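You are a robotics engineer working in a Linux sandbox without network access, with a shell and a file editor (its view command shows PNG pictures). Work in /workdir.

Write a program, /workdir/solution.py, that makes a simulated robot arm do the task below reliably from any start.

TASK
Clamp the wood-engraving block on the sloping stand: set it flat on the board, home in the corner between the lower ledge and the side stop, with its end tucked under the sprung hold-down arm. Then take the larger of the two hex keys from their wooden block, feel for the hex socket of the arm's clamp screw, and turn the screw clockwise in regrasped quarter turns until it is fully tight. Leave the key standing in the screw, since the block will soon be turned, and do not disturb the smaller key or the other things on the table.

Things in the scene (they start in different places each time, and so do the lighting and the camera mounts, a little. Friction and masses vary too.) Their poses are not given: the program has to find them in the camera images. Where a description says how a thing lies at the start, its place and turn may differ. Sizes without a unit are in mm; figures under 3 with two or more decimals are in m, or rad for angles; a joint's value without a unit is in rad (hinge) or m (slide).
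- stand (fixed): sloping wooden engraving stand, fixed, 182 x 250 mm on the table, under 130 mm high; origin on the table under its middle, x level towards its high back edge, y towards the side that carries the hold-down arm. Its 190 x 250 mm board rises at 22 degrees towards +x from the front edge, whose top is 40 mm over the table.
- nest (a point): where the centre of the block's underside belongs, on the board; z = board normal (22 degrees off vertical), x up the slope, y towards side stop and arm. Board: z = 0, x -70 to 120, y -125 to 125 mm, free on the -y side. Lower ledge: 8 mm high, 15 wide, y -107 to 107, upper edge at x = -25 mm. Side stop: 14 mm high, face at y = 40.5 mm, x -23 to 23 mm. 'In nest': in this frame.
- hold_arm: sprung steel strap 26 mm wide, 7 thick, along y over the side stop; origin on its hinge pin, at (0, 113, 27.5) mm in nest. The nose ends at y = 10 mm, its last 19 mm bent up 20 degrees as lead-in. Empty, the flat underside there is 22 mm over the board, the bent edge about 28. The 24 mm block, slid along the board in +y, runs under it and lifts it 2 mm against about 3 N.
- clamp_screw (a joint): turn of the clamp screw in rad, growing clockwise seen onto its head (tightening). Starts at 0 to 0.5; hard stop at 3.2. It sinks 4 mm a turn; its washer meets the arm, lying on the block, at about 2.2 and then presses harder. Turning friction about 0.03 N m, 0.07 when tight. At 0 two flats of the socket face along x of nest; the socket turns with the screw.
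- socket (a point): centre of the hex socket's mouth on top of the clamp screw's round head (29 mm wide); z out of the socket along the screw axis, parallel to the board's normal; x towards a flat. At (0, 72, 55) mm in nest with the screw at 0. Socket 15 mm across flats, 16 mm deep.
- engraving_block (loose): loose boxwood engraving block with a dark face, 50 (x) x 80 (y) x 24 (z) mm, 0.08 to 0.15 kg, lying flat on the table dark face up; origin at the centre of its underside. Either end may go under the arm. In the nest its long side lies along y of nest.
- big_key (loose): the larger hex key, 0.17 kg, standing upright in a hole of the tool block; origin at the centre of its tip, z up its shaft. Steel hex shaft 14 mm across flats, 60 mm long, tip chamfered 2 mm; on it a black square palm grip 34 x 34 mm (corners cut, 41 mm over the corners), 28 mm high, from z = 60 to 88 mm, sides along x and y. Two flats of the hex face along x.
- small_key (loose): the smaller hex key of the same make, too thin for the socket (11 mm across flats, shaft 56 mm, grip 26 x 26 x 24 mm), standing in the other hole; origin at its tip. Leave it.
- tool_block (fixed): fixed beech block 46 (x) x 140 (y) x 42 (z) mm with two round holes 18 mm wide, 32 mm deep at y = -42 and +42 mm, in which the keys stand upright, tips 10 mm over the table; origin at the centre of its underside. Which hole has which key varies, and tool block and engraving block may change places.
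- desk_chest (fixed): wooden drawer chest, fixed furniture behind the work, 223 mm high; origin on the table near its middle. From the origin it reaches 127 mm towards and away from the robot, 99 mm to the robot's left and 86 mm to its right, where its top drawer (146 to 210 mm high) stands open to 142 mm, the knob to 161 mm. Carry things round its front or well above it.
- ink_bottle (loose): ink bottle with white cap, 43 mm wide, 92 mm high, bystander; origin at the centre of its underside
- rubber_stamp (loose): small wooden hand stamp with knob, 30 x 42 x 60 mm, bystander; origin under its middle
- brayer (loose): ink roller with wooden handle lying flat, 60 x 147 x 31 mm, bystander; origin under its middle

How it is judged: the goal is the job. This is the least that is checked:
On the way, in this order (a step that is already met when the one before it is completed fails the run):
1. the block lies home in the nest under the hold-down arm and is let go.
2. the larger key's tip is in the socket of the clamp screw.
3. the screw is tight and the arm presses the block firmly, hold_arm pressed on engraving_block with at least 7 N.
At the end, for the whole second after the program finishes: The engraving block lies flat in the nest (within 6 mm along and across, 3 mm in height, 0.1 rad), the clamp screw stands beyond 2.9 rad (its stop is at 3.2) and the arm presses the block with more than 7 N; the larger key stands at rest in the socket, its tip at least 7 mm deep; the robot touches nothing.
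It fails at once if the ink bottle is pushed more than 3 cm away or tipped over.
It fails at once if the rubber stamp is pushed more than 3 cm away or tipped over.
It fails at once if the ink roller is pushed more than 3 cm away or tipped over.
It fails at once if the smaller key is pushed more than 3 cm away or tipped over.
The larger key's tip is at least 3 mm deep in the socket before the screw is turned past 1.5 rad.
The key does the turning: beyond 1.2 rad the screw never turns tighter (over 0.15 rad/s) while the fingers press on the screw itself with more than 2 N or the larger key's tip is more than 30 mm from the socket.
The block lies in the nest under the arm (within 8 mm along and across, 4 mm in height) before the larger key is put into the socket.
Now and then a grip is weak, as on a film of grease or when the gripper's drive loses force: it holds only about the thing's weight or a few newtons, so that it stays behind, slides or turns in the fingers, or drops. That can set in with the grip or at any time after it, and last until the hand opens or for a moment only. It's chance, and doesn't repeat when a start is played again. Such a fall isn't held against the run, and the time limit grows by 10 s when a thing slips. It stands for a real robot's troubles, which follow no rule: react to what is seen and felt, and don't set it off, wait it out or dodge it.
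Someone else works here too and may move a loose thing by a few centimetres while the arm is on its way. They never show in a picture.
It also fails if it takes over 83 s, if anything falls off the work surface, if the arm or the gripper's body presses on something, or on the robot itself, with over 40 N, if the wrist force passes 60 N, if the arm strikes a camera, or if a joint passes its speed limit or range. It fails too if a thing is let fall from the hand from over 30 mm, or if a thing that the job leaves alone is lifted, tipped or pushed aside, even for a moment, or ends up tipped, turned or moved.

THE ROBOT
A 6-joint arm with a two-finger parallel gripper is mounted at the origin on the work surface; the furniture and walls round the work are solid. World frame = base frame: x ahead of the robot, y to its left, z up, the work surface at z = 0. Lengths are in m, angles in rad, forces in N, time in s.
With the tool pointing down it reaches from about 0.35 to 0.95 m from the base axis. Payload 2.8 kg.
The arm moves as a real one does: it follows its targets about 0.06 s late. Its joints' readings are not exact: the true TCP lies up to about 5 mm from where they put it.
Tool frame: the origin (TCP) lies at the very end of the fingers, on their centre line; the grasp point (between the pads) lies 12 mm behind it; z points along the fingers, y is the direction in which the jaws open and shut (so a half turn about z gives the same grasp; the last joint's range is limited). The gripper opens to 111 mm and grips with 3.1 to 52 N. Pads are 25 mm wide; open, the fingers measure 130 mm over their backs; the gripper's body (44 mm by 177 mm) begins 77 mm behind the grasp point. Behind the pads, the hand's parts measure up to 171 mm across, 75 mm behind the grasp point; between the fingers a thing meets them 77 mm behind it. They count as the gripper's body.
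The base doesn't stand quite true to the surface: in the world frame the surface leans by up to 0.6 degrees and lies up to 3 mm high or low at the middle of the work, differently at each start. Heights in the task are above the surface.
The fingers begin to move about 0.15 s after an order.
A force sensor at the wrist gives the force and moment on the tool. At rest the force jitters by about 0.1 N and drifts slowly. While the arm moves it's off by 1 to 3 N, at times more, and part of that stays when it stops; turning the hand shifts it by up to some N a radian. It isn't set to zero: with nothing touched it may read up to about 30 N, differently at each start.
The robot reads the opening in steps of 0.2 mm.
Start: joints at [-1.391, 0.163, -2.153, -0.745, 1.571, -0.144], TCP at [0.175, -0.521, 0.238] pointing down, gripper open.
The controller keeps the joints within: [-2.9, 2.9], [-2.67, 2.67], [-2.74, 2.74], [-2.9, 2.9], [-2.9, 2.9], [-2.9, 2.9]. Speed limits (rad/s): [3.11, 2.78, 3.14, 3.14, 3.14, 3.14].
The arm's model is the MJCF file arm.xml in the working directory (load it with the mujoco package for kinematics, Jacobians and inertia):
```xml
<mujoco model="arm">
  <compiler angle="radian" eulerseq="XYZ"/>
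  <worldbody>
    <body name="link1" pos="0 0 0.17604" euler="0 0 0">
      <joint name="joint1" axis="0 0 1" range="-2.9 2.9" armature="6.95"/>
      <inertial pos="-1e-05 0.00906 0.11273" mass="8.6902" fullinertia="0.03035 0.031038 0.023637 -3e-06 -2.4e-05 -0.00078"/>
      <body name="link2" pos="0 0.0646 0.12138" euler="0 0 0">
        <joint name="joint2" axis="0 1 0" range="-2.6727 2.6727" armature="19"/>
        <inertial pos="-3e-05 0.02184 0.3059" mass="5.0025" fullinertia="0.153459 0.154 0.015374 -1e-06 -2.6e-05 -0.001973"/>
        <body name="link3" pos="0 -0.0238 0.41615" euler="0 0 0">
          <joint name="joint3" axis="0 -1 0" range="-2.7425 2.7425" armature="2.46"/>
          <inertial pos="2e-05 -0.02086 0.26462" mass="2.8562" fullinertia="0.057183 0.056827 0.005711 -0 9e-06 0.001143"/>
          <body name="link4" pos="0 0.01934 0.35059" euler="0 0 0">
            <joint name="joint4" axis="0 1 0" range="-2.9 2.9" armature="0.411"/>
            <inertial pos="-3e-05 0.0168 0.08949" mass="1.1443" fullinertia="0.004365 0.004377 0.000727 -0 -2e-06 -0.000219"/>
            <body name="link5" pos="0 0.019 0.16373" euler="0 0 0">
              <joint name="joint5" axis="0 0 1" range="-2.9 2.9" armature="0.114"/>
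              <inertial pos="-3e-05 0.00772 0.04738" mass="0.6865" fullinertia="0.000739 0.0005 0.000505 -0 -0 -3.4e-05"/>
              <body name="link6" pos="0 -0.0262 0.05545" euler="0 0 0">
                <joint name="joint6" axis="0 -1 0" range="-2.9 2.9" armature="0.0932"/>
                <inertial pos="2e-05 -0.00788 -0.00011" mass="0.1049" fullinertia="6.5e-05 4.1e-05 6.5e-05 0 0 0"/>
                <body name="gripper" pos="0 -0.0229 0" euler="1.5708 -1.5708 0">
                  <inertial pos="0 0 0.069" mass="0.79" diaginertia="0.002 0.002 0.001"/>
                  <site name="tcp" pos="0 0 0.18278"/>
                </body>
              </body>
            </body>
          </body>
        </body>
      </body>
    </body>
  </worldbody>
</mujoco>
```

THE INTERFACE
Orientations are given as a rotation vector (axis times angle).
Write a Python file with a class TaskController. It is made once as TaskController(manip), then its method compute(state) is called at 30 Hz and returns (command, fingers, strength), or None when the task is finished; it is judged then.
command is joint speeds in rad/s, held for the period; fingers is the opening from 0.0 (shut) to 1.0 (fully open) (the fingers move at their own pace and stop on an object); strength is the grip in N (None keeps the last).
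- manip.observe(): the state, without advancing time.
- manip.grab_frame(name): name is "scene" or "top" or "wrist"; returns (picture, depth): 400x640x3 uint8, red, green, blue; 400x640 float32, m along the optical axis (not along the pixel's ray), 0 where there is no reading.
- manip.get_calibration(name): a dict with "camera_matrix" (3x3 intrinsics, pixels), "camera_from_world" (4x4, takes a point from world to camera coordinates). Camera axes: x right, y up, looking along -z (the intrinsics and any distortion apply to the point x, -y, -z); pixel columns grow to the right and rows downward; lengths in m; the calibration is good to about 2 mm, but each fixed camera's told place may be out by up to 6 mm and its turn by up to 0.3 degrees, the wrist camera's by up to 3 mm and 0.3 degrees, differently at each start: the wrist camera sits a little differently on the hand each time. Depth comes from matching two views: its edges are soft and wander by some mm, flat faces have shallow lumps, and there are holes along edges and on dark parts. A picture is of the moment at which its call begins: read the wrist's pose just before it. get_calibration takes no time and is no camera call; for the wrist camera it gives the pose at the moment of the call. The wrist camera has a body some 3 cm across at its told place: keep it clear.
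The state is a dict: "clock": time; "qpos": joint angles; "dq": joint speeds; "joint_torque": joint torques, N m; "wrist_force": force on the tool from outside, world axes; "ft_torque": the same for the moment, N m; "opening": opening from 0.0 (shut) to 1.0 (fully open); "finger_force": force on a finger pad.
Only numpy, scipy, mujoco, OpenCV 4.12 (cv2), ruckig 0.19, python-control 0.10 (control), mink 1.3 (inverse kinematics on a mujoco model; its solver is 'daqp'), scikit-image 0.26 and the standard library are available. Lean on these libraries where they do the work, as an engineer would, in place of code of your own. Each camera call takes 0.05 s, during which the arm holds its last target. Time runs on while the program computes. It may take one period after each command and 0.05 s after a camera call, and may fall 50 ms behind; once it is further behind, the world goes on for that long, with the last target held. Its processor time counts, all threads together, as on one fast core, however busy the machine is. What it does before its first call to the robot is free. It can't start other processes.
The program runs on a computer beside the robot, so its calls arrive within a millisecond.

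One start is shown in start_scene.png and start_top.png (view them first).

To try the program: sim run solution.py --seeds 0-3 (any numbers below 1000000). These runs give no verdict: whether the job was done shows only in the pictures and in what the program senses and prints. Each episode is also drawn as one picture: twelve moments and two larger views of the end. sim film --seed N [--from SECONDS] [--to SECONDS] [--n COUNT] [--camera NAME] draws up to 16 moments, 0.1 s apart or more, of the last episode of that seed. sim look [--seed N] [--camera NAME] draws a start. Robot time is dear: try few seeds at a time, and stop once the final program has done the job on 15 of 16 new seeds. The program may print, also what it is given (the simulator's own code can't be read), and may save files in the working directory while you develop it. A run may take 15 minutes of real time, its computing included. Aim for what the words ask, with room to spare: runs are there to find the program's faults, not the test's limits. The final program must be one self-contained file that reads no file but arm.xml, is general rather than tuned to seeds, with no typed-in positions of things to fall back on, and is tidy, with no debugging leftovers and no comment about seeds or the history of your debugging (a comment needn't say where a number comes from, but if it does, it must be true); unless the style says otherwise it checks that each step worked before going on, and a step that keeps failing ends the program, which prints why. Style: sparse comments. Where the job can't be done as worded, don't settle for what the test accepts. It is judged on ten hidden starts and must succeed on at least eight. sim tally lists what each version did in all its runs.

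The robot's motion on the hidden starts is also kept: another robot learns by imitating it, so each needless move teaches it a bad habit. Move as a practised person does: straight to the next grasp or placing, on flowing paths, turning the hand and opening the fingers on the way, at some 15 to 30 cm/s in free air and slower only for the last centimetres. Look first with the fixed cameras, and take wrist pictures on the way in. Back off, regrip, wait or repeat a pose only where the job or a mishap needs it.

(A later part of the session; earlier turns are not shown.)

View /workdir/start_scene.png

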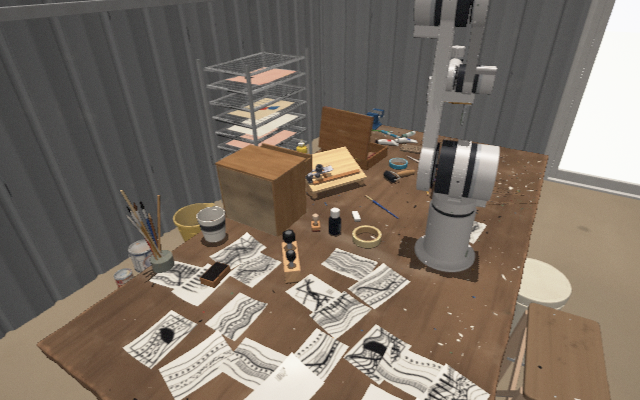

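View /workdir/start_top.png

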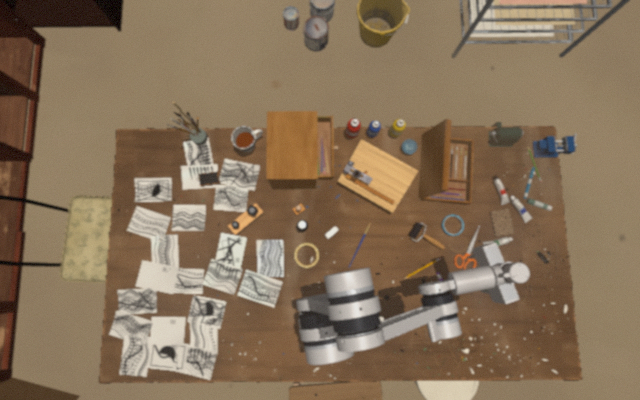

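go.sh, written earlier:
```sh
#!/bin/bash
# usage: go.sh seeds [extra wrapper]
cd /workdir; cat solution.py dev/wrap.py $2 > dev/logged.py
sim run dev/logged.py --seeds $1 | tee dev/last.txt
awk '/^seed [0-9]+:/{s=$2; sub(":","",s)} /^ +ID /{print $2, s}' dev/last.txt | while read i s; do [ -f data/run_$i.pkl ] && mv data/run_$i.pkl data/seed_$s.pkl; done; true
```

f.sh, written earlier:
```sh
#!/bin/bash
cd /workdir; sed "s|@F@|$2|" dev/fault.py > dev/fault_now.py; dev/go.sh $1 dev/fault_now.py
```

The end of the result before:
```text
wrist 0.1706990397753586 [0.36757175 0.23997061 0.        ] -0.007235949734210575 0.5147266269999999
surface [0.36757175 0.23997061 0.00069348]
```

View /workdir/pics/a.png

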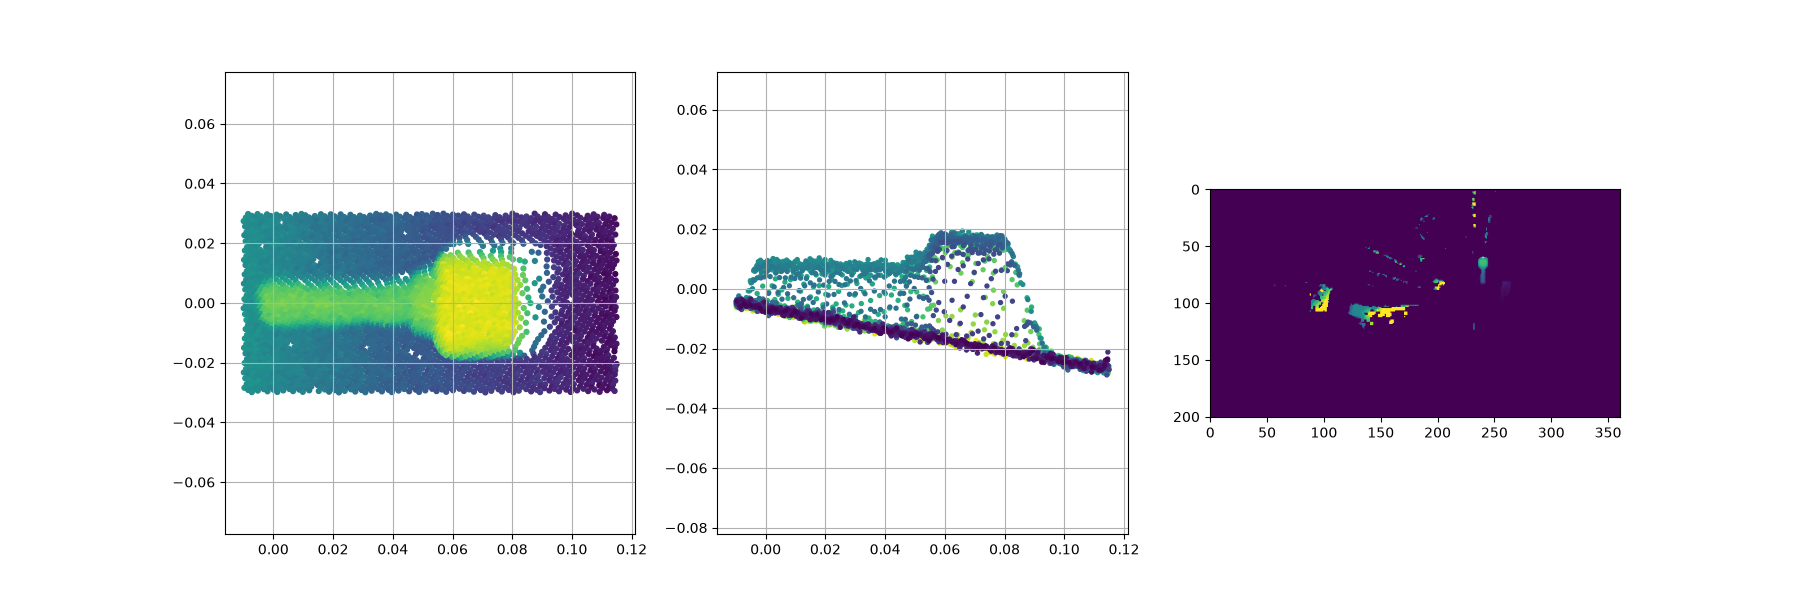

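```bash
cd /workdir && cat > dev/e14.py <<'E'
from ed import Ed
e=Ed()
e.rep("def fit_key(view, guess, half_width):","def fit_key(view, guess, half_width, behind=0.035):")
e.rep("view.points(guess, (-0.035, -half_width, 0.018)","view.points(guess, (-behind, -half_width, 0.018)")
e.rep("fit_key(view, self.key, 0.024)","fit_key(view, self.key, 0.024, behind=0.0)")
e.between('''        for left in reversed(range(TRIES)):''','''    # senses''','''        for tries in range(TRIES):
            try:
                if tries:
                    yield from self.settle()
                    yield from recover()
                return (yield from step())
            except Mishap as why:
                print(f"{self.state['clock']:.1f} s: {why}")
        raise Stop(f"the step '{step.__name__.replace('_', ' ')}' keeps failing")

''')
e.save()
E
PYTHONPATH=dev python dev/e14.py
cat > dev/t14.py <<'E'
import os,sys,time; os.chdir('/workdir'); sys.path.insert(0,'dev')
from t3 import *
d,V=load(38); N=Frame(*d['nest']); v=V[-1]
s0=Survey(V[1]); c=TaskController(None); c.nest=N; c.chest=s0.chest()[1]; c.survey=s0; c.spare_place=s0.block(BLOCK)[1]; c.key_lying=True
s=Survey(v,.18,N); s.forget(Survey(V[1],nest=N),c.spare_place.p); e,p=s.lying_key()
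key=Frame(p.out([0,0,.0172]),p.R@rot(y=KEY_LYING-QUARTER)).moved(z=-KEY_SHAFT)
k=fit_key(v,key,.024,0.); print(key.into(k.p),Rotation.from_matrix(key.R.T@k.R).as_rotvec(), c.spare_place.p)
np.set_printoptions(precision=0,suppress=True,linewidth=200)
for P in ((.37,.24),(.35,.3),(.55,.39),(.45,.3),(.4,0.),(.4,-.12)):
  print(P)
  for lean in (.45,.6,.9,1.2,1.4):
    r=[]
    for turn in np.radians(np.arange(-180,180,20)):
        pl=WORLD.moved(*P,.0177,turn); pl=Frame(pl.p,pl.R@rot(y=KEY_LYING-QUARTER))
        r.append(1e3*max(c.clearance(pose(pl,lean),KEY_GAP),-.099))
    print('  ',lean,np.array(r))
E
python dev/t14.py
```

```text
[ 0.0017075  -0.0004227  -0.00558834] [ 0.00548652 -0.02898478 -0.00882719] [0.43692916 0.27756152 0.        ]
(0.37, 0.24)
   0.45 [-30. -73. -41.   5.  61. 112.  98.  72. -10. -99. -99. -99. -99.  33.  29.   0. -48. -48.]
   0.6 [-18. -72. -32.  25.  91. 112.  83.  61.  11. -99. -99. -99. -99.  23.  23.  10. -34. -48.]
   0.9 [ -0. -69. -15.  57.  75.  91.  61.  44.  42.  -1. -43. -42.   6.  14.  22.  26.  10. -10.]
   1.2 [ 26. -66.   2.  57.  64.  58.  47.  37.  30.  26.  23.  20.  20.  23.  30.  41.  53.  59.]
   1.4 [ 40. -65.  12.  42.  42.  42.  41.  41.  41.  41.  40.  40.  40.  41.  41.  41.  42.  42.]
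(0.35, 0.3)
   0.45 [-11. -56. -98. -14.  39. 107. 140.  87.  72. -99. -99. -99. -99. -14.  34.  20. -32. -18.]
   0.6 [  5. -50. -99.   2.  65. 143. 119.  79.  85. -36. -99. -99. -99.   9.  31.  32. -14. -10.]
   0.9 [ 36. -39. -99.  31. 113. 120.  88.  64.  55.  56.  -1. -15.  14.  31.  32.  54.  33.  33.]
   1.2 [ 65. -29. -99.  58.  90.  79.  68.  57.  49.  43.  39.  37.  36.  38.  43.  53.  66.  79.]
   1.4 [ 59. -23. -99.  59.  59.  59.  58.  58.  58.  58.  57.  57.  57.  58.  58.  58.  58.  59.]
(0.55, 0.39)
   0.45 [ -9. -58. -51.  -1.  60. 144. 162. 152. 140. 104.  61.  36.  19. -47. -48. -36.  -8.  48.]
   0.6 [  7. -53. -45.  16.  88. 174. 161. 152. 132. 101.  75.  41.  17. -32. -32. -21.   2.  48.]
   0.9 [ 36. -45. -34.  48. 135. 157. 159. 145. 117.  98.  76.  62.  42.  24.  17.  17.  25.  46.]
   1.2 [ 59. -37. -24.  73. 114. 113. 118. 122. 105.  98.  88.  88.  82.  73.  70.  65.  66.  74.]
   1.4 [ 71. -34. -19.  86.  80.  80.  89. 100.  98.  98.  98.  99.  99.  98.  98.  98.  98.  98.]
(0.45, 0.3)
   0.45 [-21. -67. -45.   4.  63. 102. 115. 108.  91. -99. -99. -99. -16.  -6. -16. -48. -48. -21.]
   0.6 [ -7. -64. -37.  22.  88. 101. 114. 107.  94.  23. -99. -99.  19.  -4. -12. -48. -48. -17.]
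   0.9 [  8. -58. -22.  57.  86.  98.  98.  97.  91.  81.  64.  35.  19.  -6.  -1. -38. -26.   4.]
   1.2 [ 19. -54.  -9.  53.  67.  52.  44.  45.  56.  66.  40.  29.  18.  31.  33.  27.  29.  40.]
   1.4 [ 46. -51.  -2.  37.  60.  32.  11.  17.  42.  47.  28.  29.  35.  60.  71.  71.  71.  71.]
(0.4, 0.0)
   0.45 [-55. -48. -48. -30.   6.  41.   4. -99. -99. -99. -99. -99. -16.  44.  33.   7. -19. -61.]
   0.6 [-49. -48. -48. -18.   9.  32.  12. -99. -99. -99. -99. -72. -19.  24.  32.   4.  -7. -57.]
   0.9 [-38. -39. -20.  -4.  14.  16.  14. -46. -99. -99. -99. -13. -17.   4.  32.   8.   3. -48.]
   1.2 [-26.  28.  34.  24.  16.   7.   0.  -4.  -7. -10. -12. -12.  -7.   2.  14.  22.  22. -39.]
   1.4 [-19.   7.   7.   7.   7.   6.   6.   6.   6.   6.   6.   6.   6.   6.   7.   7.   7. -34.]
(0.4, -0.12)
   0.45 [-19. -33. -48. -30.  18.  50. -99. -99. -99. -99. -81.  -3.  43. 105.  41.  -9. -53. -94.]
   0.6 [ -5. -25. -48. -18.  21.  50. -99. -99. -99. -99. -68.  -5.  28.  89.  68.   7. -46. -98.]
   0.9 [ 23.   2.  -4.  22.  28.  25.  -1. -99. -99. -99.   2.  -4.  14.  48.  84.  40. -34. -99.]
   1.2 [ 49.  53.  43.  32.  22.  15.  10.   6.   4.   2.   2.   6.  15.  27.  40.  51. -22. -99.]
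   1.4 [ 22.  22.  22.  22.  21.  21.  21.  21.  21.  21.  21.  21.  21.  22.  22.  22. -14. -99.]
```

```bash
cd /workdir && cat > dev/e15.py <<'E'
from ed import Ed
e=Ed()
e.rep('''# ---------------------------------------------------------------- vision
''','''def lying_on(place):
    """The frame of a key that lies with the foot of its grip over the place and its tip towards x."""
    return Frame(place.out([0, 0, 0.0172]), place.R @ rot(y=KEY_LYING - QUARTER)).moved(z=-KEY_SHAFT)


# ---------------------------------------------------------------- vision
''')
e.rep('''        self.key_lying = True
        self.key = Frame(place.out([0, 0, 0.0172]), place.R @ rot(y=KEY_LYING - QUARTER)).moved(z=-KEY_SHAFT)
''','''        self.key, self.key_lying = lying_on(place), True
''')
e.rep('''            return pose(self.key.moved(z=KEY_SHAFT + 0.003), self.lying_lean)''','''            return pose(self.key.moved(z=KEY_SHAFT + 0.002), self.lying_lean)''')
e.between('''    def face_lying_key''','''    # the screw''','''    def face_lying_key(self):
        """Choose the lean for picking up a lying key; if it points the wrong way for that, lay it round first."""
        for _ in range(2):
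            here = self.obstacles(self.key.p, 0.3)
            for self.lying_lean in (0.45, 0.6):
                if self.clearance(self.key_grasp(), KEY_GAP, here) > 0.005:
                    return
            yield from self.lay_key_round(here)
        raise Stop("there is no room to pick up the key")

    def lay_key_round(self, here):
        def from_above(key, flip):
            frame = Frame(key.out([0, 0, KEY_SHAFT + 0.014]), key.R @ rot(y=QUARTER - KEY_LYING))
            return pose(frame.moved(z=-0.007, turn=flip))

        room, flip = max((min(self.clearance(from_above(self.key, f), KEY_GAP, here), 0.02)
                          - 0.001 * abs(from_above(self.key, f)[5] - self.motion.goal[5]), f) for f in (0, np.pi))
        if room < -0.008:
            raise Stop("there is no room to pick up the key")
        there, start = self.obstacles(self.spare_place.p, 0.3), from_above(self.key, flip)
        spot = WORLD.moved(*self.spare_place.p[:2], self.table_height)

        def merit(key):
            end, grasp = from_above(key, flip), pose(key.moved(z=KEY_SHAFT), 0.45)
            return min(self.clearance(end, KEY_GAP, there), self.clearance(grasp, KEY_GAP, there), 0.03) - 0.002 * abs(end[5] - start[5])

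        key = max((lying_on(spot.moved(turn=turn)) for turn in np.radians(np.arange(0, 360, 20))), key=merit)
        yield from self.take(lambda: from_above(self.key, flip), self.see_key, KEY_GAP, KEY_WIDTH, KEY_GRIP)
        yield from self.lay_down(from_above(key, flip), KEY_GAP)
        self.key = key

''')
e.rep('''        p = self.survey.columns(near, radius)
        return p[(np.linalg.norm(p[:, :2] - self.spare_place.p[:2], axis=1) > 0.06) & (p[:, 2] < 0.15)][::2]
''','''        p = self.survey.columns(near, radius)
        p = p[(np.linalg.norm(p[:, :2] - self.spare_place.p[:2], axis=1) > 0.06) & (p[:, 2] < 0.15)][::2]
        return p[:0] if on_board(self.nest, near) else p
''')
e.rep('''        if on_board(self.nest, self.block.p):
            columns = ()
''','')
e.rep('''        if on_board(self.nest, self.block.p):
            here = ()
''','')
e.save()
E
PYTHONPATH=dev python dev/e15.py
dev/f.sh 38 "[('place_key/follow',0.9,'drop')]"
```

```text
seed 38: ran (47.39 s, 0.23 s of it while the program computed)
  peaks (forces smoothed over 0.04 s; joint_speed as a share of its limit): {'wrist_N': 14.24, 'joint_speed': 0.66}; upsets: ['engraving_block was moved 34 mm at 2.9 s']
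  printed:
    ID 98808
    entry 0.88 span 1.85 side 1 lean 0.25 room 15.0 screw 0.17 flats 0.00 nest [ 0.535  -0.1836  0.0705] -0.27
    17.4 INJECT drop at run/attempt/tighten_screw/place_key/follow/tick [0.5146 0.3137 0.2013]
    18.1 s: it slipped out of the fingers
    entry -0.70 span 1.85 side 1 lean 0.25 room 15.0 screw 0.17 flats 1.57 nest [ 0.535  -0.1836  0.0705] -0.27
    t 38.2 hand -0.70 side 1 START 0.179 to 1.965 peak None
    t 44.7 hand -0.70 side 1 START 1.750 to 3.200 peak 3.4980972041246314
    Done: the block is home, the screw is tight and the key stands in it.
seed 38 drawn, picture: /workdir/pics/film_65_38.png
1 run
```

```bash
cd /workdir && sim film --seed 38 --from 20 --to 35 --n 16 --camera scene
```

```text
picture: /workdir/pics/part_0_38.png
```

View /workdir/pics/part_0_38.png

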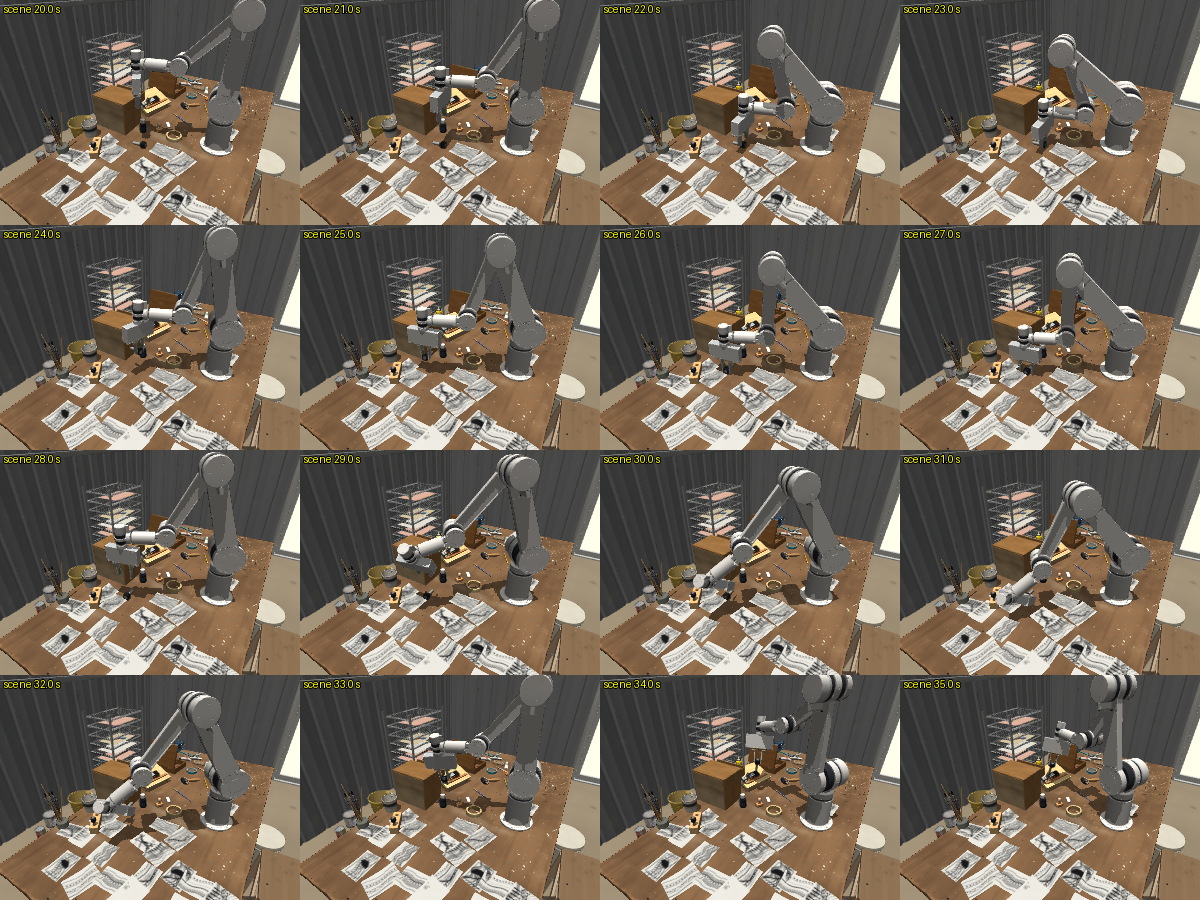

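```bash
cd /workdir && dev/f.sh 40 "[('carry_block/follow',1.9,'drop'),('place_key/follow',2.6,'drop')]"; dev/f.sh 41 "[('carry_block/follow',0.8,'drop'),('feel_for_socket',0.0,'drop')]"
```

```text
seed 40: stopped at 42.96 s: the arm or the gripper's body pressed on something with over 40 N (42.96 s, 0.36 s of it while the program computed)
  peaks (forces smoothed over 0.04 s; joint_speed as a share of its limit): {'wrist_N': 58.73, 'joint_speed': 0.68}
  printed:
    ID 15532
    7.8 INJECT drop at run/attempt/place_block/carry_block/follow/tick [ 0.4419 -0.0552  0.1609]
    8.4 s: a surface is not in view
    entry -0.18 span 1.85 side 1 lean 0.40 room 14.0 screw 0.18 flats 0.00 nest [ 0.545  -0.1816  0.0698] -0.52
    26.4 INJECT drop at run/attempt/tighten_screw/place_key/follow/tick [ 0.4242 -0.0774  0.2286]
    27.0 s: it slipped out of the fingers
    entry -0.70 span 1.33 side 1 lean 0.40 room 14.0 screw 0.18 flats 1.57 nest [ 0.545  -0.1816  0.0698] -0.52
seed 40 drawn, picture: /workdir/pics/film_66_40.png
1 run
seed 41: ran (39.37 s, 0.22 s of it while the program computed)
  peaks (forces smoothed over 0.04 s; joint_speed as a share of its limit): {'wrist_N': 17.32, 'joint_speed': 0.62}; upsets: ['engraving_block was moved 15 mm at 2.8 s']
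  printed:
    ID 37451
    6.6 INJECT drop at run/attempt/place_block/carry_block/follow/tick [0.3695 0.1742 0.1569]
    7.2 s: it slipped out of the fingers
    entry 1.60 span 1.85 side 1 lean 0.25 room 15.0 screw 0.50 flats 0.00 nest [ 0.5451 -0.21    0.0731] -0.17
    26.7 INJECT drop at run/attempt/tighten_screw/place_key/feel_for_socket/tick [ 0.5122 -0.1278  0.1849]
    t 30.8 hand 0.86 side 1 START 1.238 to 2.750 peak None
    t 36.6 hand 1.13 side 1 START 2.531 to 3.200 peak 3.4988413753112932
    Done: the block is home, the screw is tight and the key stands in it.
seed 41 drawn, picture: /workdir/pics/film_67_41.png
1 run
```

View /workdir/pics/film_66_40.png

```bash
cd /workdir && sim film --seed 40 --from 39 --to 43 --n 12 --camera top;  sim film --seed 41 --from 26.5 --to 29.5 --n 12 --camera wrist; python dev/t8.py 41; ls pics/part*
```

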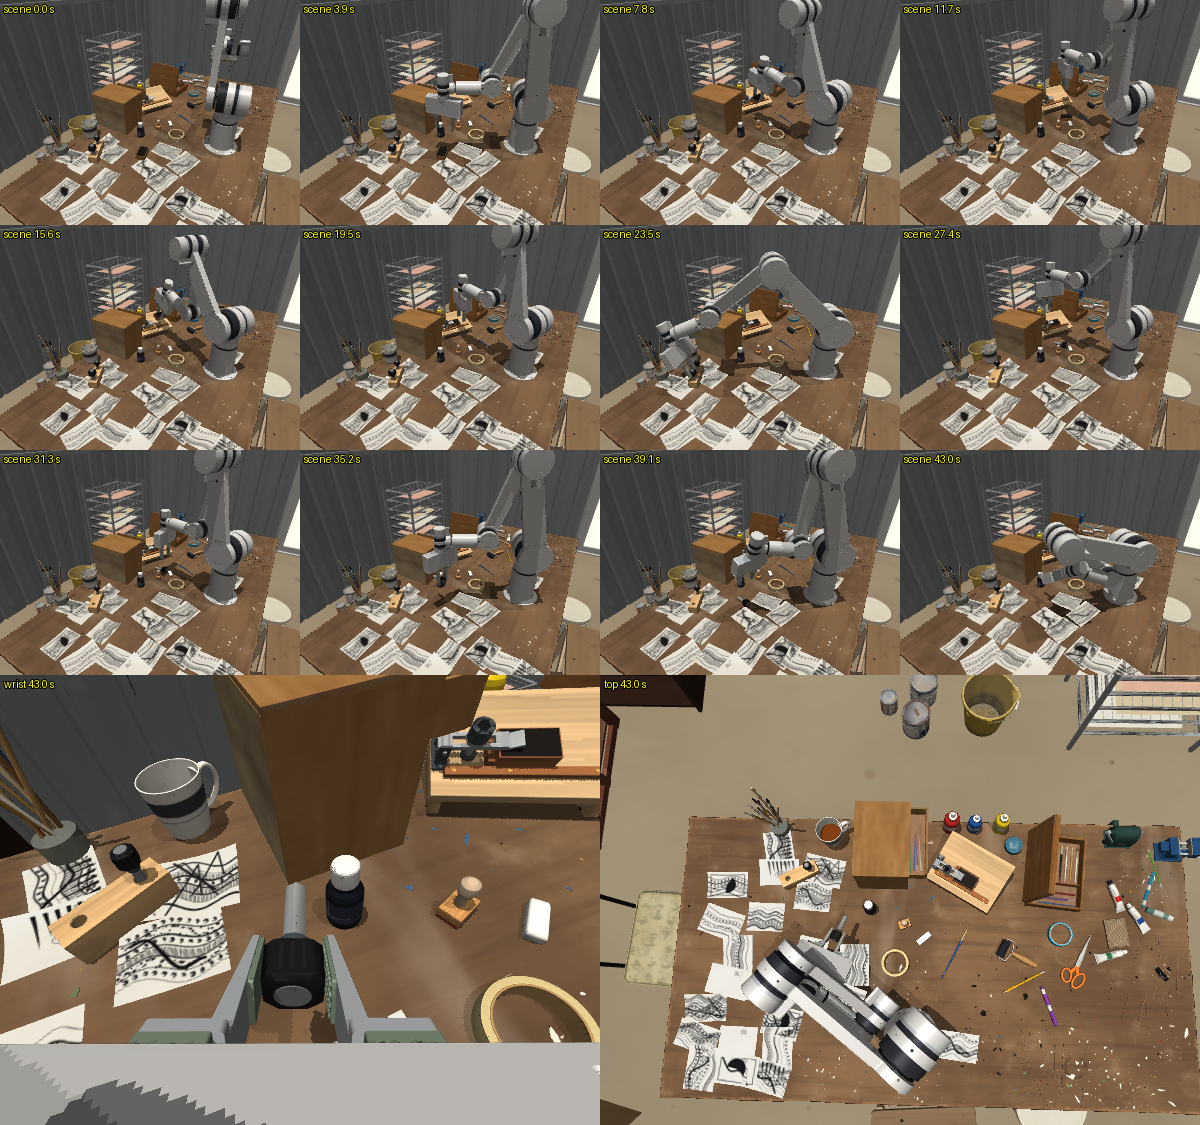

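```text
picture: /workdir/pics/part_1_40.png
picture: /workdir/pics/part_2_41.png
pics/part_0_38.png
pics/part_1_40.png
pics/part_2_41.png
```

View /workdir/pics/part_1_40.png

View /workdir/pics/part_2_41.png

```bash
cd /workdir && cat > dev/t15.py <<'E'
import os,sys,time; os.chdir('/workdir'); sys.path.insert(0,'dev')
from t3 import *
np.set_printoptions(precision=2,suppress=True,linewidth=200)
A=Arm()
def selfd(q):
    s=A.spheres(q,.05); D=A.state.data; b=[D.body(f'link{i}').xpos.copy() for i in (2,3,4)]
    out=[]
    for p,r in ((b[0],b[1]),(b[1],b[2])):
        line=np.linspace(p,r,25)
        out.append((cdist(s[:-6,:3],line).min(1)-s[:-6,3]).min()); out.append(cdist(s[-1:,:3],line).min())
    return np.array(out)*1e3
for sd in (1,2,3,4,36,37,38,39,41):
    d=pickle.load(open(f'data/seed_{sd}.pkl','rb')); Q=np.array([l['qpos'] for l in d['log']])[::3]; X=np.array([selfd(q) for q in Q])
    print(sd,X.min(0),Q[X[:,2].argmin()],Q[:,3].min())
for turn in np.radians(np.arange(-100,100,20)):
    k=lying_on(WORLD.moved(.32,.27,0,turn)); x=pose(k.moved(z=.062),.45)
    for dz in (0,.06,.125):
        q=A.joints(shifted(x,[0,0,dz])); print(round(np.degrees(turn)),dz,q,selfd(q))
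E
python dev/t15.py
```

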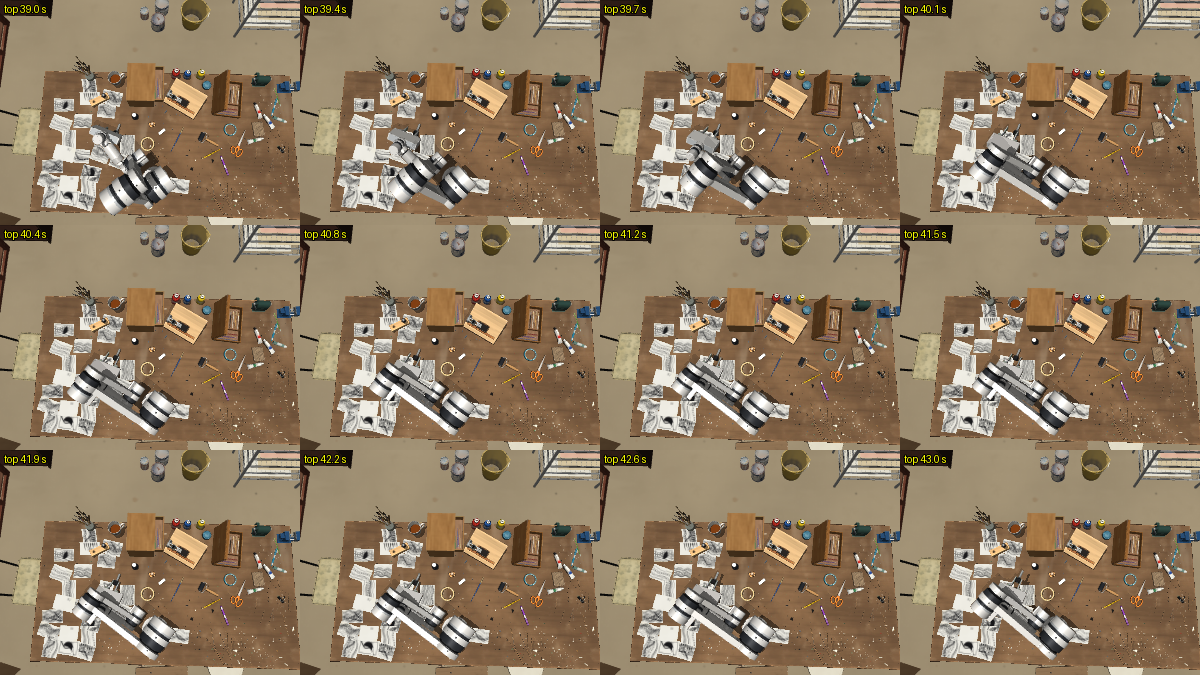

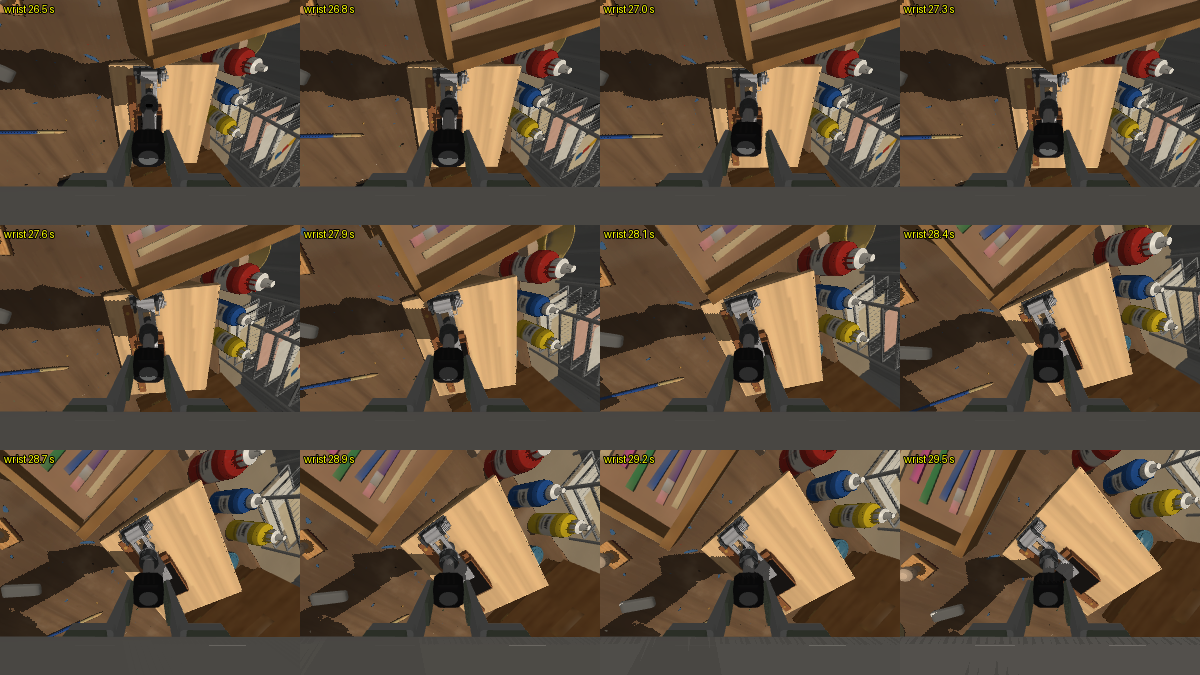

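```text
1 [252.86 210.71 140.29 140.58] [-0.5   0.98 -2.6  -2.59  2.03  1.59] -2.591001705035783
2 [266.06 251.97 142.22 169.35] [-0.17  0.81 -2.66 -2.35  1.15 -1.43] -2.402213475594485
3 [237.62 203.74 131.54 137.6 ] [-0.35  0.94 -2.66 -2.6   1.35 -1.77] -2.59531114732295
4 [201.87 172.06  98.13 108.3 ] [-0.32  1.04 -2.61 -2.76  1.61  2.58] -2.771422743401527
36 [198.19 158.08 111.89  97.16] [-0.32  1.08 -2.63 -2.82  1.36 -2.26] -2.8189829861699884
37 [267.66 239.69 148.04 164.47] [-0.48  0.86 -2.64 -2.44  1.91  1.7 ] -2.439246889707014
38 [185.64 152.62 105.38  89.9 ] [-0.56  1.16 -2.57 -2.88  2.04  2.3 ] -2.8792438436088124
39 [290.47 286.26 149.32 186.11] [-0.12  0.72 -2.58 -2.17  1.18 -1.35] -2.2733167468138005
41 [294.39 327.87 150.37 207.96] [-0.11 -0.07 -2.45 -0.78  1.32 -1.45] -2.0402933142645208
-100 0 [ 0.78  0.67 -1.96 -0.21  1.08  2.75] [430.24 535.67 129.1  220.49]
-100 0.06 [ 0.78  0.54 -1.94 -0.05  1.08  2.75] [422.77 528.62 129.1  220.49]
-100 0.125 [ 0.78  0.42 -1.89  0.12  1.08  2.75] [417.42 522.41 129.1  220.49]
-80 0 [ 0.86  0.65 -2.14 -0.49  0.89  2.53] [420.39 511.99 138.49 220.14]
-80 0.06 [ 0.86  0.5  -2.13 -0.32  0.89  2.53] [414.15 506.32 138.49 220.14]
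-80 0.125 [ 0.86  0.35 -2.08 -0.12  0.89  2.53] [395.46 502.14 138.49 220.14]
-60 0 [ 0.93  0.72 -2.37 -1.01  0.72  2.22] [388.78 462.75 159.69 219.87]
-60 0.06 [ 0.93  0.52 -2.37 -0.81  0.72  2.22] [382.39 462.85 159.69 219.87]
-60 0.125 [ 0.93  0.31 -2.34 -0.57  0.72  2.22] [368.58 463.31 159.69 219.87]
-40 0 [ 0.97  1.09 -2.54 -1.92  0.62  1.74] [279.66 338.76 144.97 211.32]
-40 0.06 [ 0.97  0.84 -2.61 -1.74  0.62  1.74] [301.65 356.48 144.97 218.81]
-40 0.125 [ 0.97  0.53 -2.63 -1.45  0.62  1.74] [312.77 381.11 144.97 219.72]
-20 0 [ 0.96  1.56 -2.45 -2.79  0.66  1.13] [114.6  166.28  75.13  90.92]
-20 0.06 [ 0.96  1.4  -2.58 -2.76  0.66  1.13] [115.59 162.88  79.99  96.42]
-20 0.125 [ 0.96  1.16 -2.7  -2.65  0.66  1.13] [134.75 176.26  99.68 117.44]
0 0 [3.14 3.14 3.14 3.14 3.14 3.14] [71.77 57.08 72.19 57.29]
0 0.06 [3.14 3.14 3.14 3.14 3.14 3.14] [71.77 57.08 72.19 57.29]
0 0.125 [3.14 3.14 3.14 3.14 3.14 3.14] [71.77 57.08 72.19 57.29]
20 0 [3.14 3.14 3.14 3.14 3.14 3.14] [71.77 57.08 72.19 57.29]
20 0.06 [3.14 3.14 3.14 3.14 3.14 3.14] [71.77 57.08 72.19 57.29]
20 0.125 [3.14 3.14 3.14 3.14 3.14 3.14] [71.77 57.08 72.19 57.29]
40 0 [3.14 3.14 3.14 3.14 3.14 3.14] [71.77 57.08 72.19 57.29]
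40 0.06 [3.14 3.14 3.14 3.14 3.14 3.14] [71.77 57.08 72.19 57.29]
40 0.125 [3.14 3.14 3.14 3.14 3.14 3.14] [71.77 57.08 72.19 57.29]
60 0 [3.14 3.14 3.14 3.14 3.14 3.14] [71.77 57.08 72.19 57.29]
60 0.06 [3.14 3.14 3.14 3.14 3.14 3.14] [71.77 57.08 72.19 57.29]
60 0.125 [3.14 3.14 3.14 3.14 3.14 3.14] [71.77 57.08 72.19 57.29]
80 0 [ 0.01  1.78 -2.6  -3.06  2.5  -1.26] [121.83 110.54 103.68  61.49]
80 0.06 [ 0.01  1.69 -2.76 -3.13  2.5  -1.26] [113.98  85.23 100.04  55.5 ]
80 0.125 [ 0.01  1.56 -2.92 -3.16  2.5  -1.26] [106.98  66.4   97.73  53.51]
```

```bash
cd /workdir && cat > dev/e16.py <<'E'
from ed import Ed
e=Ed()
e.rep('''        return np.r_[np.c_[hand.out(local[:, :3]), local[:, 3]], np.c_[tube, [0.06, 0.04, 0.04, 0.04]]]
''','''        return np.r_[np.c_[hand.out(local[:, :3]), local[:, 3]], np.c_[tube, [0.06, 0.04, 0.04, 0.04]]]

    def own_room(self, q, spheres):
        """How far the hand's spheres keep from the upper arm and the forearm."""
        self.state.update(q)
        shoulder, elbow, wrist = (self.state.data.body(f"link{k}").xpos for k in (2, 3, 4))
        hand = spheres[:-6]
        return min(np.min(cdist(hand[:, :3], np.linspace(a, b, 12)).min(1) - hand[:, 3]) - radius
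                   for a, b, radius in ((shoulder, elbow, 0.14), (elbow, wrist, 0.075)))
''')
e.rep("return min(np.min(room - s[:, 3]), 0.3","return min(np.min(room - s[:, 3]), self.arm.own_room(q, s), 0.3")
e.rep("near = WORLD.moved(near.p[0], near.p[1])","near = WORLD.moved(near.p[0], near.p[1], turn=near.yaw)")
e.rep("held_up > 1.8","held_up > 1.5")
e.rep('''                if self.clearance(self.key_grasp(), KEY_GAP, here) > 0.005:''','''                if self.slanted_room(self.key, self.lying_lean, here) > 0.015:''')
e.rep('''    def lay_key_round(self, here):''','''    def slanted_room(self, key, lean, columns):
        grasp = pose(key.moved(z=KEY_SHAFT), lean)
        return min(self.clearance(shifted(grasp, [0, 0, z]), KEY_GAP, columns) for z in (0.0, 0.125))

    def lay_key_round(self, here):''')
e.rep('''            end, grasp = from_above(key, flip), pose(key.moved(z=KEY_SHAFT), 0.45)
            return min(self.clearance(end, KEY_GAP, there), self.clearance(grasp, KEY_GAP, there), 0.03) - 0.002 * abs(end[5] - start[5])
''','''            end = from_above(key, flip)
            free = min(self.clearance(end, KEY_GAP, there) + 0.03, self.slanted_room(key, 0.45, there), 0.06)
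            return free - 0.002 * abs(end[5] - start[5])
''')
e.between('''        options = []
        for flip, roll in''','''        end[2] += self.table_height''','''
        def grasp(flip, lean):
            return pose(self.block.moved(z=high / 2 + 0.002, turn=flip), lean)

        options = []
        for flip, roll in ((0, sense), (np.pi, -sense)):
            for lean in -roll * np.array([0.55, 0.8, 1.0]):
                x = grasp(flip, lean)
                at_start = self.clearance(x, gap, here)
                for yaw in x[5] + np.radians([0, 45, -45, 90, -90]):
                    end = pose(WORLD.moved(*self.spare_place.p[:2], thick / 2 + 0.002, yaw), lean + roll * QUARTER)
                    room = min(at_start, self.clearance(end, gap, there), 0.02)
                    options.append((room - 0.002 * abs(end[5] - x[5]), flip, lean, end))
        room, flip, lean, end = max(options, key=lambda o: o[0])
        if room < -0.008:
            raise Stop("there is no room to turn the block over")
        yield from self.take(lambda: grasp(flip, lean), self.see_block, gap, width, BLOCK_GRIP)
''')
e.save()
E
PYTHONPATH=dev python dev/e16.py
cat > dev/roll.py <<'E'

_Logged = TaskController
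class TaskController(_Logged):
    VERIFY=False
    n=0
    def place_block(s):
        if s.n==0: s.n=1; s.block_roll=1
        yield from super().place_block()
    def see_block(s,v):
        super().see_block(v); print('%.1f block'%s.state['clock'],s.block.p,round(s.block.yaw,2),s.block_size)
        if s.table_height is not None and 0: pass
    def find_block(s):
        yield from super().find_block()
        print('%.1f found'%s.state['clock'],s.block_size,s.block_roll)
        s.n+=1
        if s.n==2: s.block_roll*=-1
E
sed -i 's/        end\[2\] += self.table_height/        end[2] += self.table_height/' solution.py
dev/go.sh 42 dev/roll.py
```

```text
seed 42: stopped at 14.72 s: the arm or the gripper's body pressed on something with over 40 N (gripper body/arm wrist3 on brush_jar_c8) (14.72 s, 0.29 s of it while the program computed)
  peaks (forces smoothed over 0.04 s; joint_speed as a share of its limit): {'wrist_N': 42.68, 'joint_speed': 0.73}
  printed:
    ID 66880
    4.6 block [0.5523 0.3995 0.0096] 1.11 [0.05  0.08  0.024]
    9.7 s: the hand met something
    12.5 block [0.5736 0.427  0.009 ] 1.13 [0.05  0.08  0.024]
    12.5 found [0.05  0.08  0.024] 2
    14.2 block [0.5715 0.4256 0.0066] 1.16 [0.05  0.08  0.024]
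    14.7 s: the hand met something
seed 42 drawn, picture: /workdir/pics/film_68_42.png
1 run
```

View /workdir/pics/film_68_42.png

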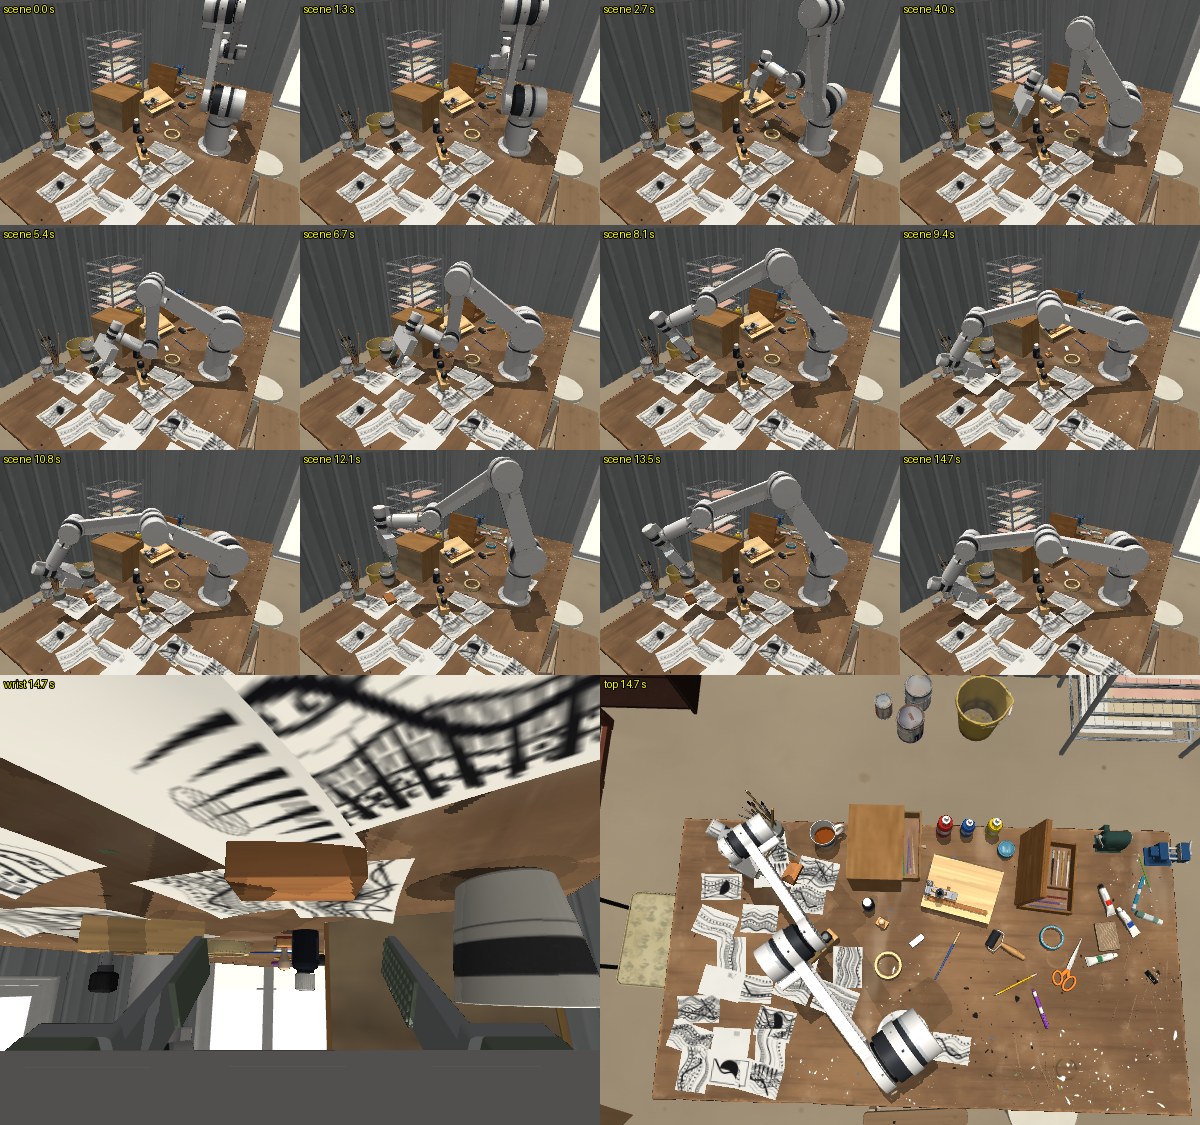

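```bash
cd /workdir && cat > dev/e17.py <<'E'
from ed import Ed
e=Ed()
e.between('''    def obstacles(self''','''    def clearance''','''    def obstacles(self, near, radius=0.36):
        """What stands round a place, but for the chest and the block's first place."""
        p = self.survey.columns(near, radius)[::3]
        p = p[(np.linalg.norm(p[:, :2] - self.spare_place.p[:2], axis=1) > 0.06) & (self.chest_distance(p) > 0.02)]
        return p[:0] if on_board(self.nest, near) else p

''')
e.rep("self.obstacles(self.block.p, 0.25), self.obstacles(self.spare_place.p, 0.25)","self.obstacles(self.block.p), self.obstacles(self.spare_place.p)")
e.rep("self.obstacles(self.key.p, 0.3)","self.obstacles(self.key.p)")
e.rep("self.obstacles(self.spare_place.p, 0.3)","self.obstacles(self.spare_place.p)")
e.rep("np.array([0.55, 0.8, 1.0])","np.array([0.65, 0.8, 0.92])")
e.rep("room = min(at_start, self.clearance(end, gap, there), 0.02)","room = min(at_start, self.clearance(end, gap, there), 0.04)")
e.rep("options.append((room - 0.002 * abs(end[5] - x[5]), flip","options.append((room - 0.002 * abs(end[5] - x[5]) - 0.02 * abs(abs(lean) - 0.8), flip")
e.rep('''        yield from self.take(lambda: grasp(flip, lean), self.see_block, gap, width, BLOCK_GRIP)
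''','''        if not self.held:
            yield from self.take(lambda: grasp(flip, lean), self.see_block, gap, width, BLOCK_GRIP)
''')
e.save()
E
PYTHONPATH=dev python dev/e17.py
cat > dev/t16.py <<'E'
import os,sys,pickle,glob,time; os.chdir('/workdir'); sys.path.insert(0,'.')
from solution import *
import matplotlib; matplotlib.use('Agg'); import matplotlib.pyplot as plt
np.set_printoptions(precision=2,suppress=True,linewidth=200)
ALL=[]
for f in sorted(glob.glob('data/fixed_*.pkl')):
    d=pickle.load(open(f,'rb')); v=View(*d['top'],None); s=Survey(v)
    c=TaskController(None); c.survey=s; c.chest=s.chest()[1]; c.nest=s.nest()[1]; c.block=c.spare_place=s.block(BLOCK)[1]; c.tool_block=s.tool_block()[1]; c.key=s.larger_key(c.tool_block)
    P=np.r_[v.points(WORLD,(.2,.3,.035),(.9,.8,.4)),View(*d['scene'],None).points(WORLD,(.2,.3,.035),(.9,.8,.4))]
    P=P[(np.abs(c.tool_block.into(P)[:,:2])>[.06,.11]).any(1)&(np.linalg.norm(P[:,:2]-c.block.p[:2],axis=1)>.07)]; ALL.append(P)
    def room(x,gap):
        r=[]
        for dz in (0,.06,.12):
            sp=c.arm.spheres(c.arm.joints(shifted(x,[0,0,dz])),gap); r.append(np.sort((cdist(sp[:,:3],P)-sp[:,3:]).min(0))[3])
        return 1e3*min(r)
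    t=time.process_time(); x=c.block_grasp(); t=time.process_time()-t
    out=[]
    c.room=True
    for c.key_lean in (.25,.4,.55): k=c.key_grasp(); out.append(room(k,KEY_GAP))
    print(f[11:-4].rjust(7),'block',x[:2],'lean %.2f room %.0f model %.0f cpu %.0f'%(x[6],room(x,BLOCK_GAP),1e3*c.clearance(x,BLOCK_GAP,c.obstacles(c.block.p,.2)),1e3*t),'key',k[:2],np.round(out))
P=np.vstack(ALL[:6]); P=P[np.argsort(P[:,2])]; plt.figure(figsize=(10,8)); plt.scatter(P[:,0],P[:,1],c=P[:,2],s=3); plt.colorbar(); plt.axis('equal'); plt.grid(); plt.savefig('pics/a.png')
E
python dev/t16.py
```

View /workdir/pics/a.png

```text
      0 block [0.55 0.4 ] lean 0.00 room 72 model 81 cpu 6 key [0.36 0.29] [220. 203. 187.]
      1 block [0.56 0.38] lean 0.00 room 81 model 78 cpu 4 key [0.34 0.3 ] [212. 188. 167.]
     10 block [0.35 0.28] lean 0.00 room 224 model 48 cpu 5 key [0.55 0.43] [63. 46. 36.]
1045805 block [0.4  0.26] lean 0.00 room 176 model 29 cpu 5 key [0.5  0.35] [100.  88.  74.]
1085403 block [0.55 0.42] lean 0.00 room 85 model 79 cpu 4 key [0.36 0.25] [191. 166. 142.]
     11 block [0.38 0.32] lean 0.00 room 214 model 62 cpu 5 key [0.52 0.39] [97. 85. 69.]
1225349 block [0.32 0.29] lean 0.00 room 297 model 29 cpu 5 key [0.57 0.34] [52. 50. 49.]
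 154404 block [0.59 0.35] lean 0.00 room 20 model 43 cpu 5 key [0.35 0.28] [198. 171. 147.]
 181870 block [0.37 0.27] lean 0.00 room 222 model 60 cpu 5 key [0.52 0.34] [98. 85. 71.]
 185225 block [0.33 0.31] lean 0.00 room 276 model 51 cpu 4 key [0.51 0.49] [70. 51. 39.]
      2 block [0.56 0.42] lean 0.00 room 72 model 80 cpu 5 key [0.33 0.28] [216. 190. 167.]
 202360 block [0.55 0.4 ] lean 0.00 room 101 model 78 cpu 4 key [0.37 0.28] [178. 152. 128.]
 238601 block [0.58 0.33] lean 0.00 room 18 model 46 cpu 5 key [0.37 0.26] [190. 165. 142.]
      3 block [0.58 0.39] lean 0.00 room 69 model 68 cpu 5 key [0.37 0.34] [215. 195. 177.]
 328764 block [0.52 0.32] lean 0.00 room 71 model 38 cpu 5 key [0.4  0.27] [154. 189. 193.]
 339138 block [0.33 0.33] lean 0.00 room 254 model 63 cpu 4 key [0.52 0.43] [82. 60. 46.]
 343354 block [0.43 0.31] lean 0.00 room 159 model 75 cpu 5 key [0.54 0.44] [56. 38. 25.]
 344004 block [0.38 0.21] lean 0.00 room 202 model 33 cpu 4 key [0.53 0.43] [76. 57. 46.]
      4 block [0.52 0.39] lean 0.00 room 119 model 78 cpu 4 key [0.35 0.28] [205. 180. 157.]
 445409 block [0.36 0.29] lean 0.00 room 233 model 61 cpu 4 key [0.57 0.37] [56. 54. 37.]
 452263 block [0.37 0.24] lean 0.00 room 212 model 39 cpu 5 key [0.5  0.46] [94. 71. 53.]
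 458664 block [0.57 0.32] lean 0.00 room 30 model 55 cpu 5 key [0.33 0.3 ] [253. 242. 231.]
 477318 block [0.34 0.25] lean 0.00 room 238 model 25 cpu 6 key [0.46 0.38] [134. 127. 121.]
      5 block [0.38 0.28] lean 0.00 room 193 model 57 cpu 5 key [0.49 0.44] [110.  90.  74.]
 515110 block [0.37 0.22] lean 0.00 room 213 model 36 cpu 5 key [0.54 0.47] [49. 26. 10.]
 516138 block [0.4  0.24] lean 0.00 room 181 model 28 cpu 4 key [0.49 0.46] [113.  98.  89.]
  51793 block [0.58 0.4 ] lean 0.00 room 48 model 61 cpu 5 key [0.38 0.28] [199. 178. 160.]
 594943 block [0.55 0.32] lean 0.00 room 63 model 41 cpu 6 key [0.34 0.28] [227. 205. 186.]
      6 block [0.36 0.3 ] lean 0.00 room 241 model 67 cpu 5 key [0.57 0.39] [62. 52. 44.]
  68031 block [0.57 0.3 ] lean 0.12 room 50 model 26 cpu 9 key [0.39 0.23] [202. 181. 162.]
      7 block [0.51 0.44] lean 0.00 room 113 model 79 cpu 5 key [0.37 0.24] [204. 185. 168.]
 751170 block [0.55 0.33] lean 0.00 room 71 model 34 cpu 5 key [0.29 0.34] [282. 272. 261.]
      8 block [0.39 0.33] lean 0.00 room 190 model 71 cpu 5 key [0.57 0.33] [54. 50. 45.]
 863538 block [0.58 0.32] lean 0.00 room 47 model 31 cpu 5 key [0.42 0.23] [150. 181. 181.]
 889694 block [0.35 0.27] lean 0.00 room 223 model 40 cpu 5 key [0.6  0.34] [27. 26. 26.]
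      9 block [0.6  0.39] lean 0.00 room 45 model 57 cpu 6 key [0.39 0.26] [200. 183. 168.]
```

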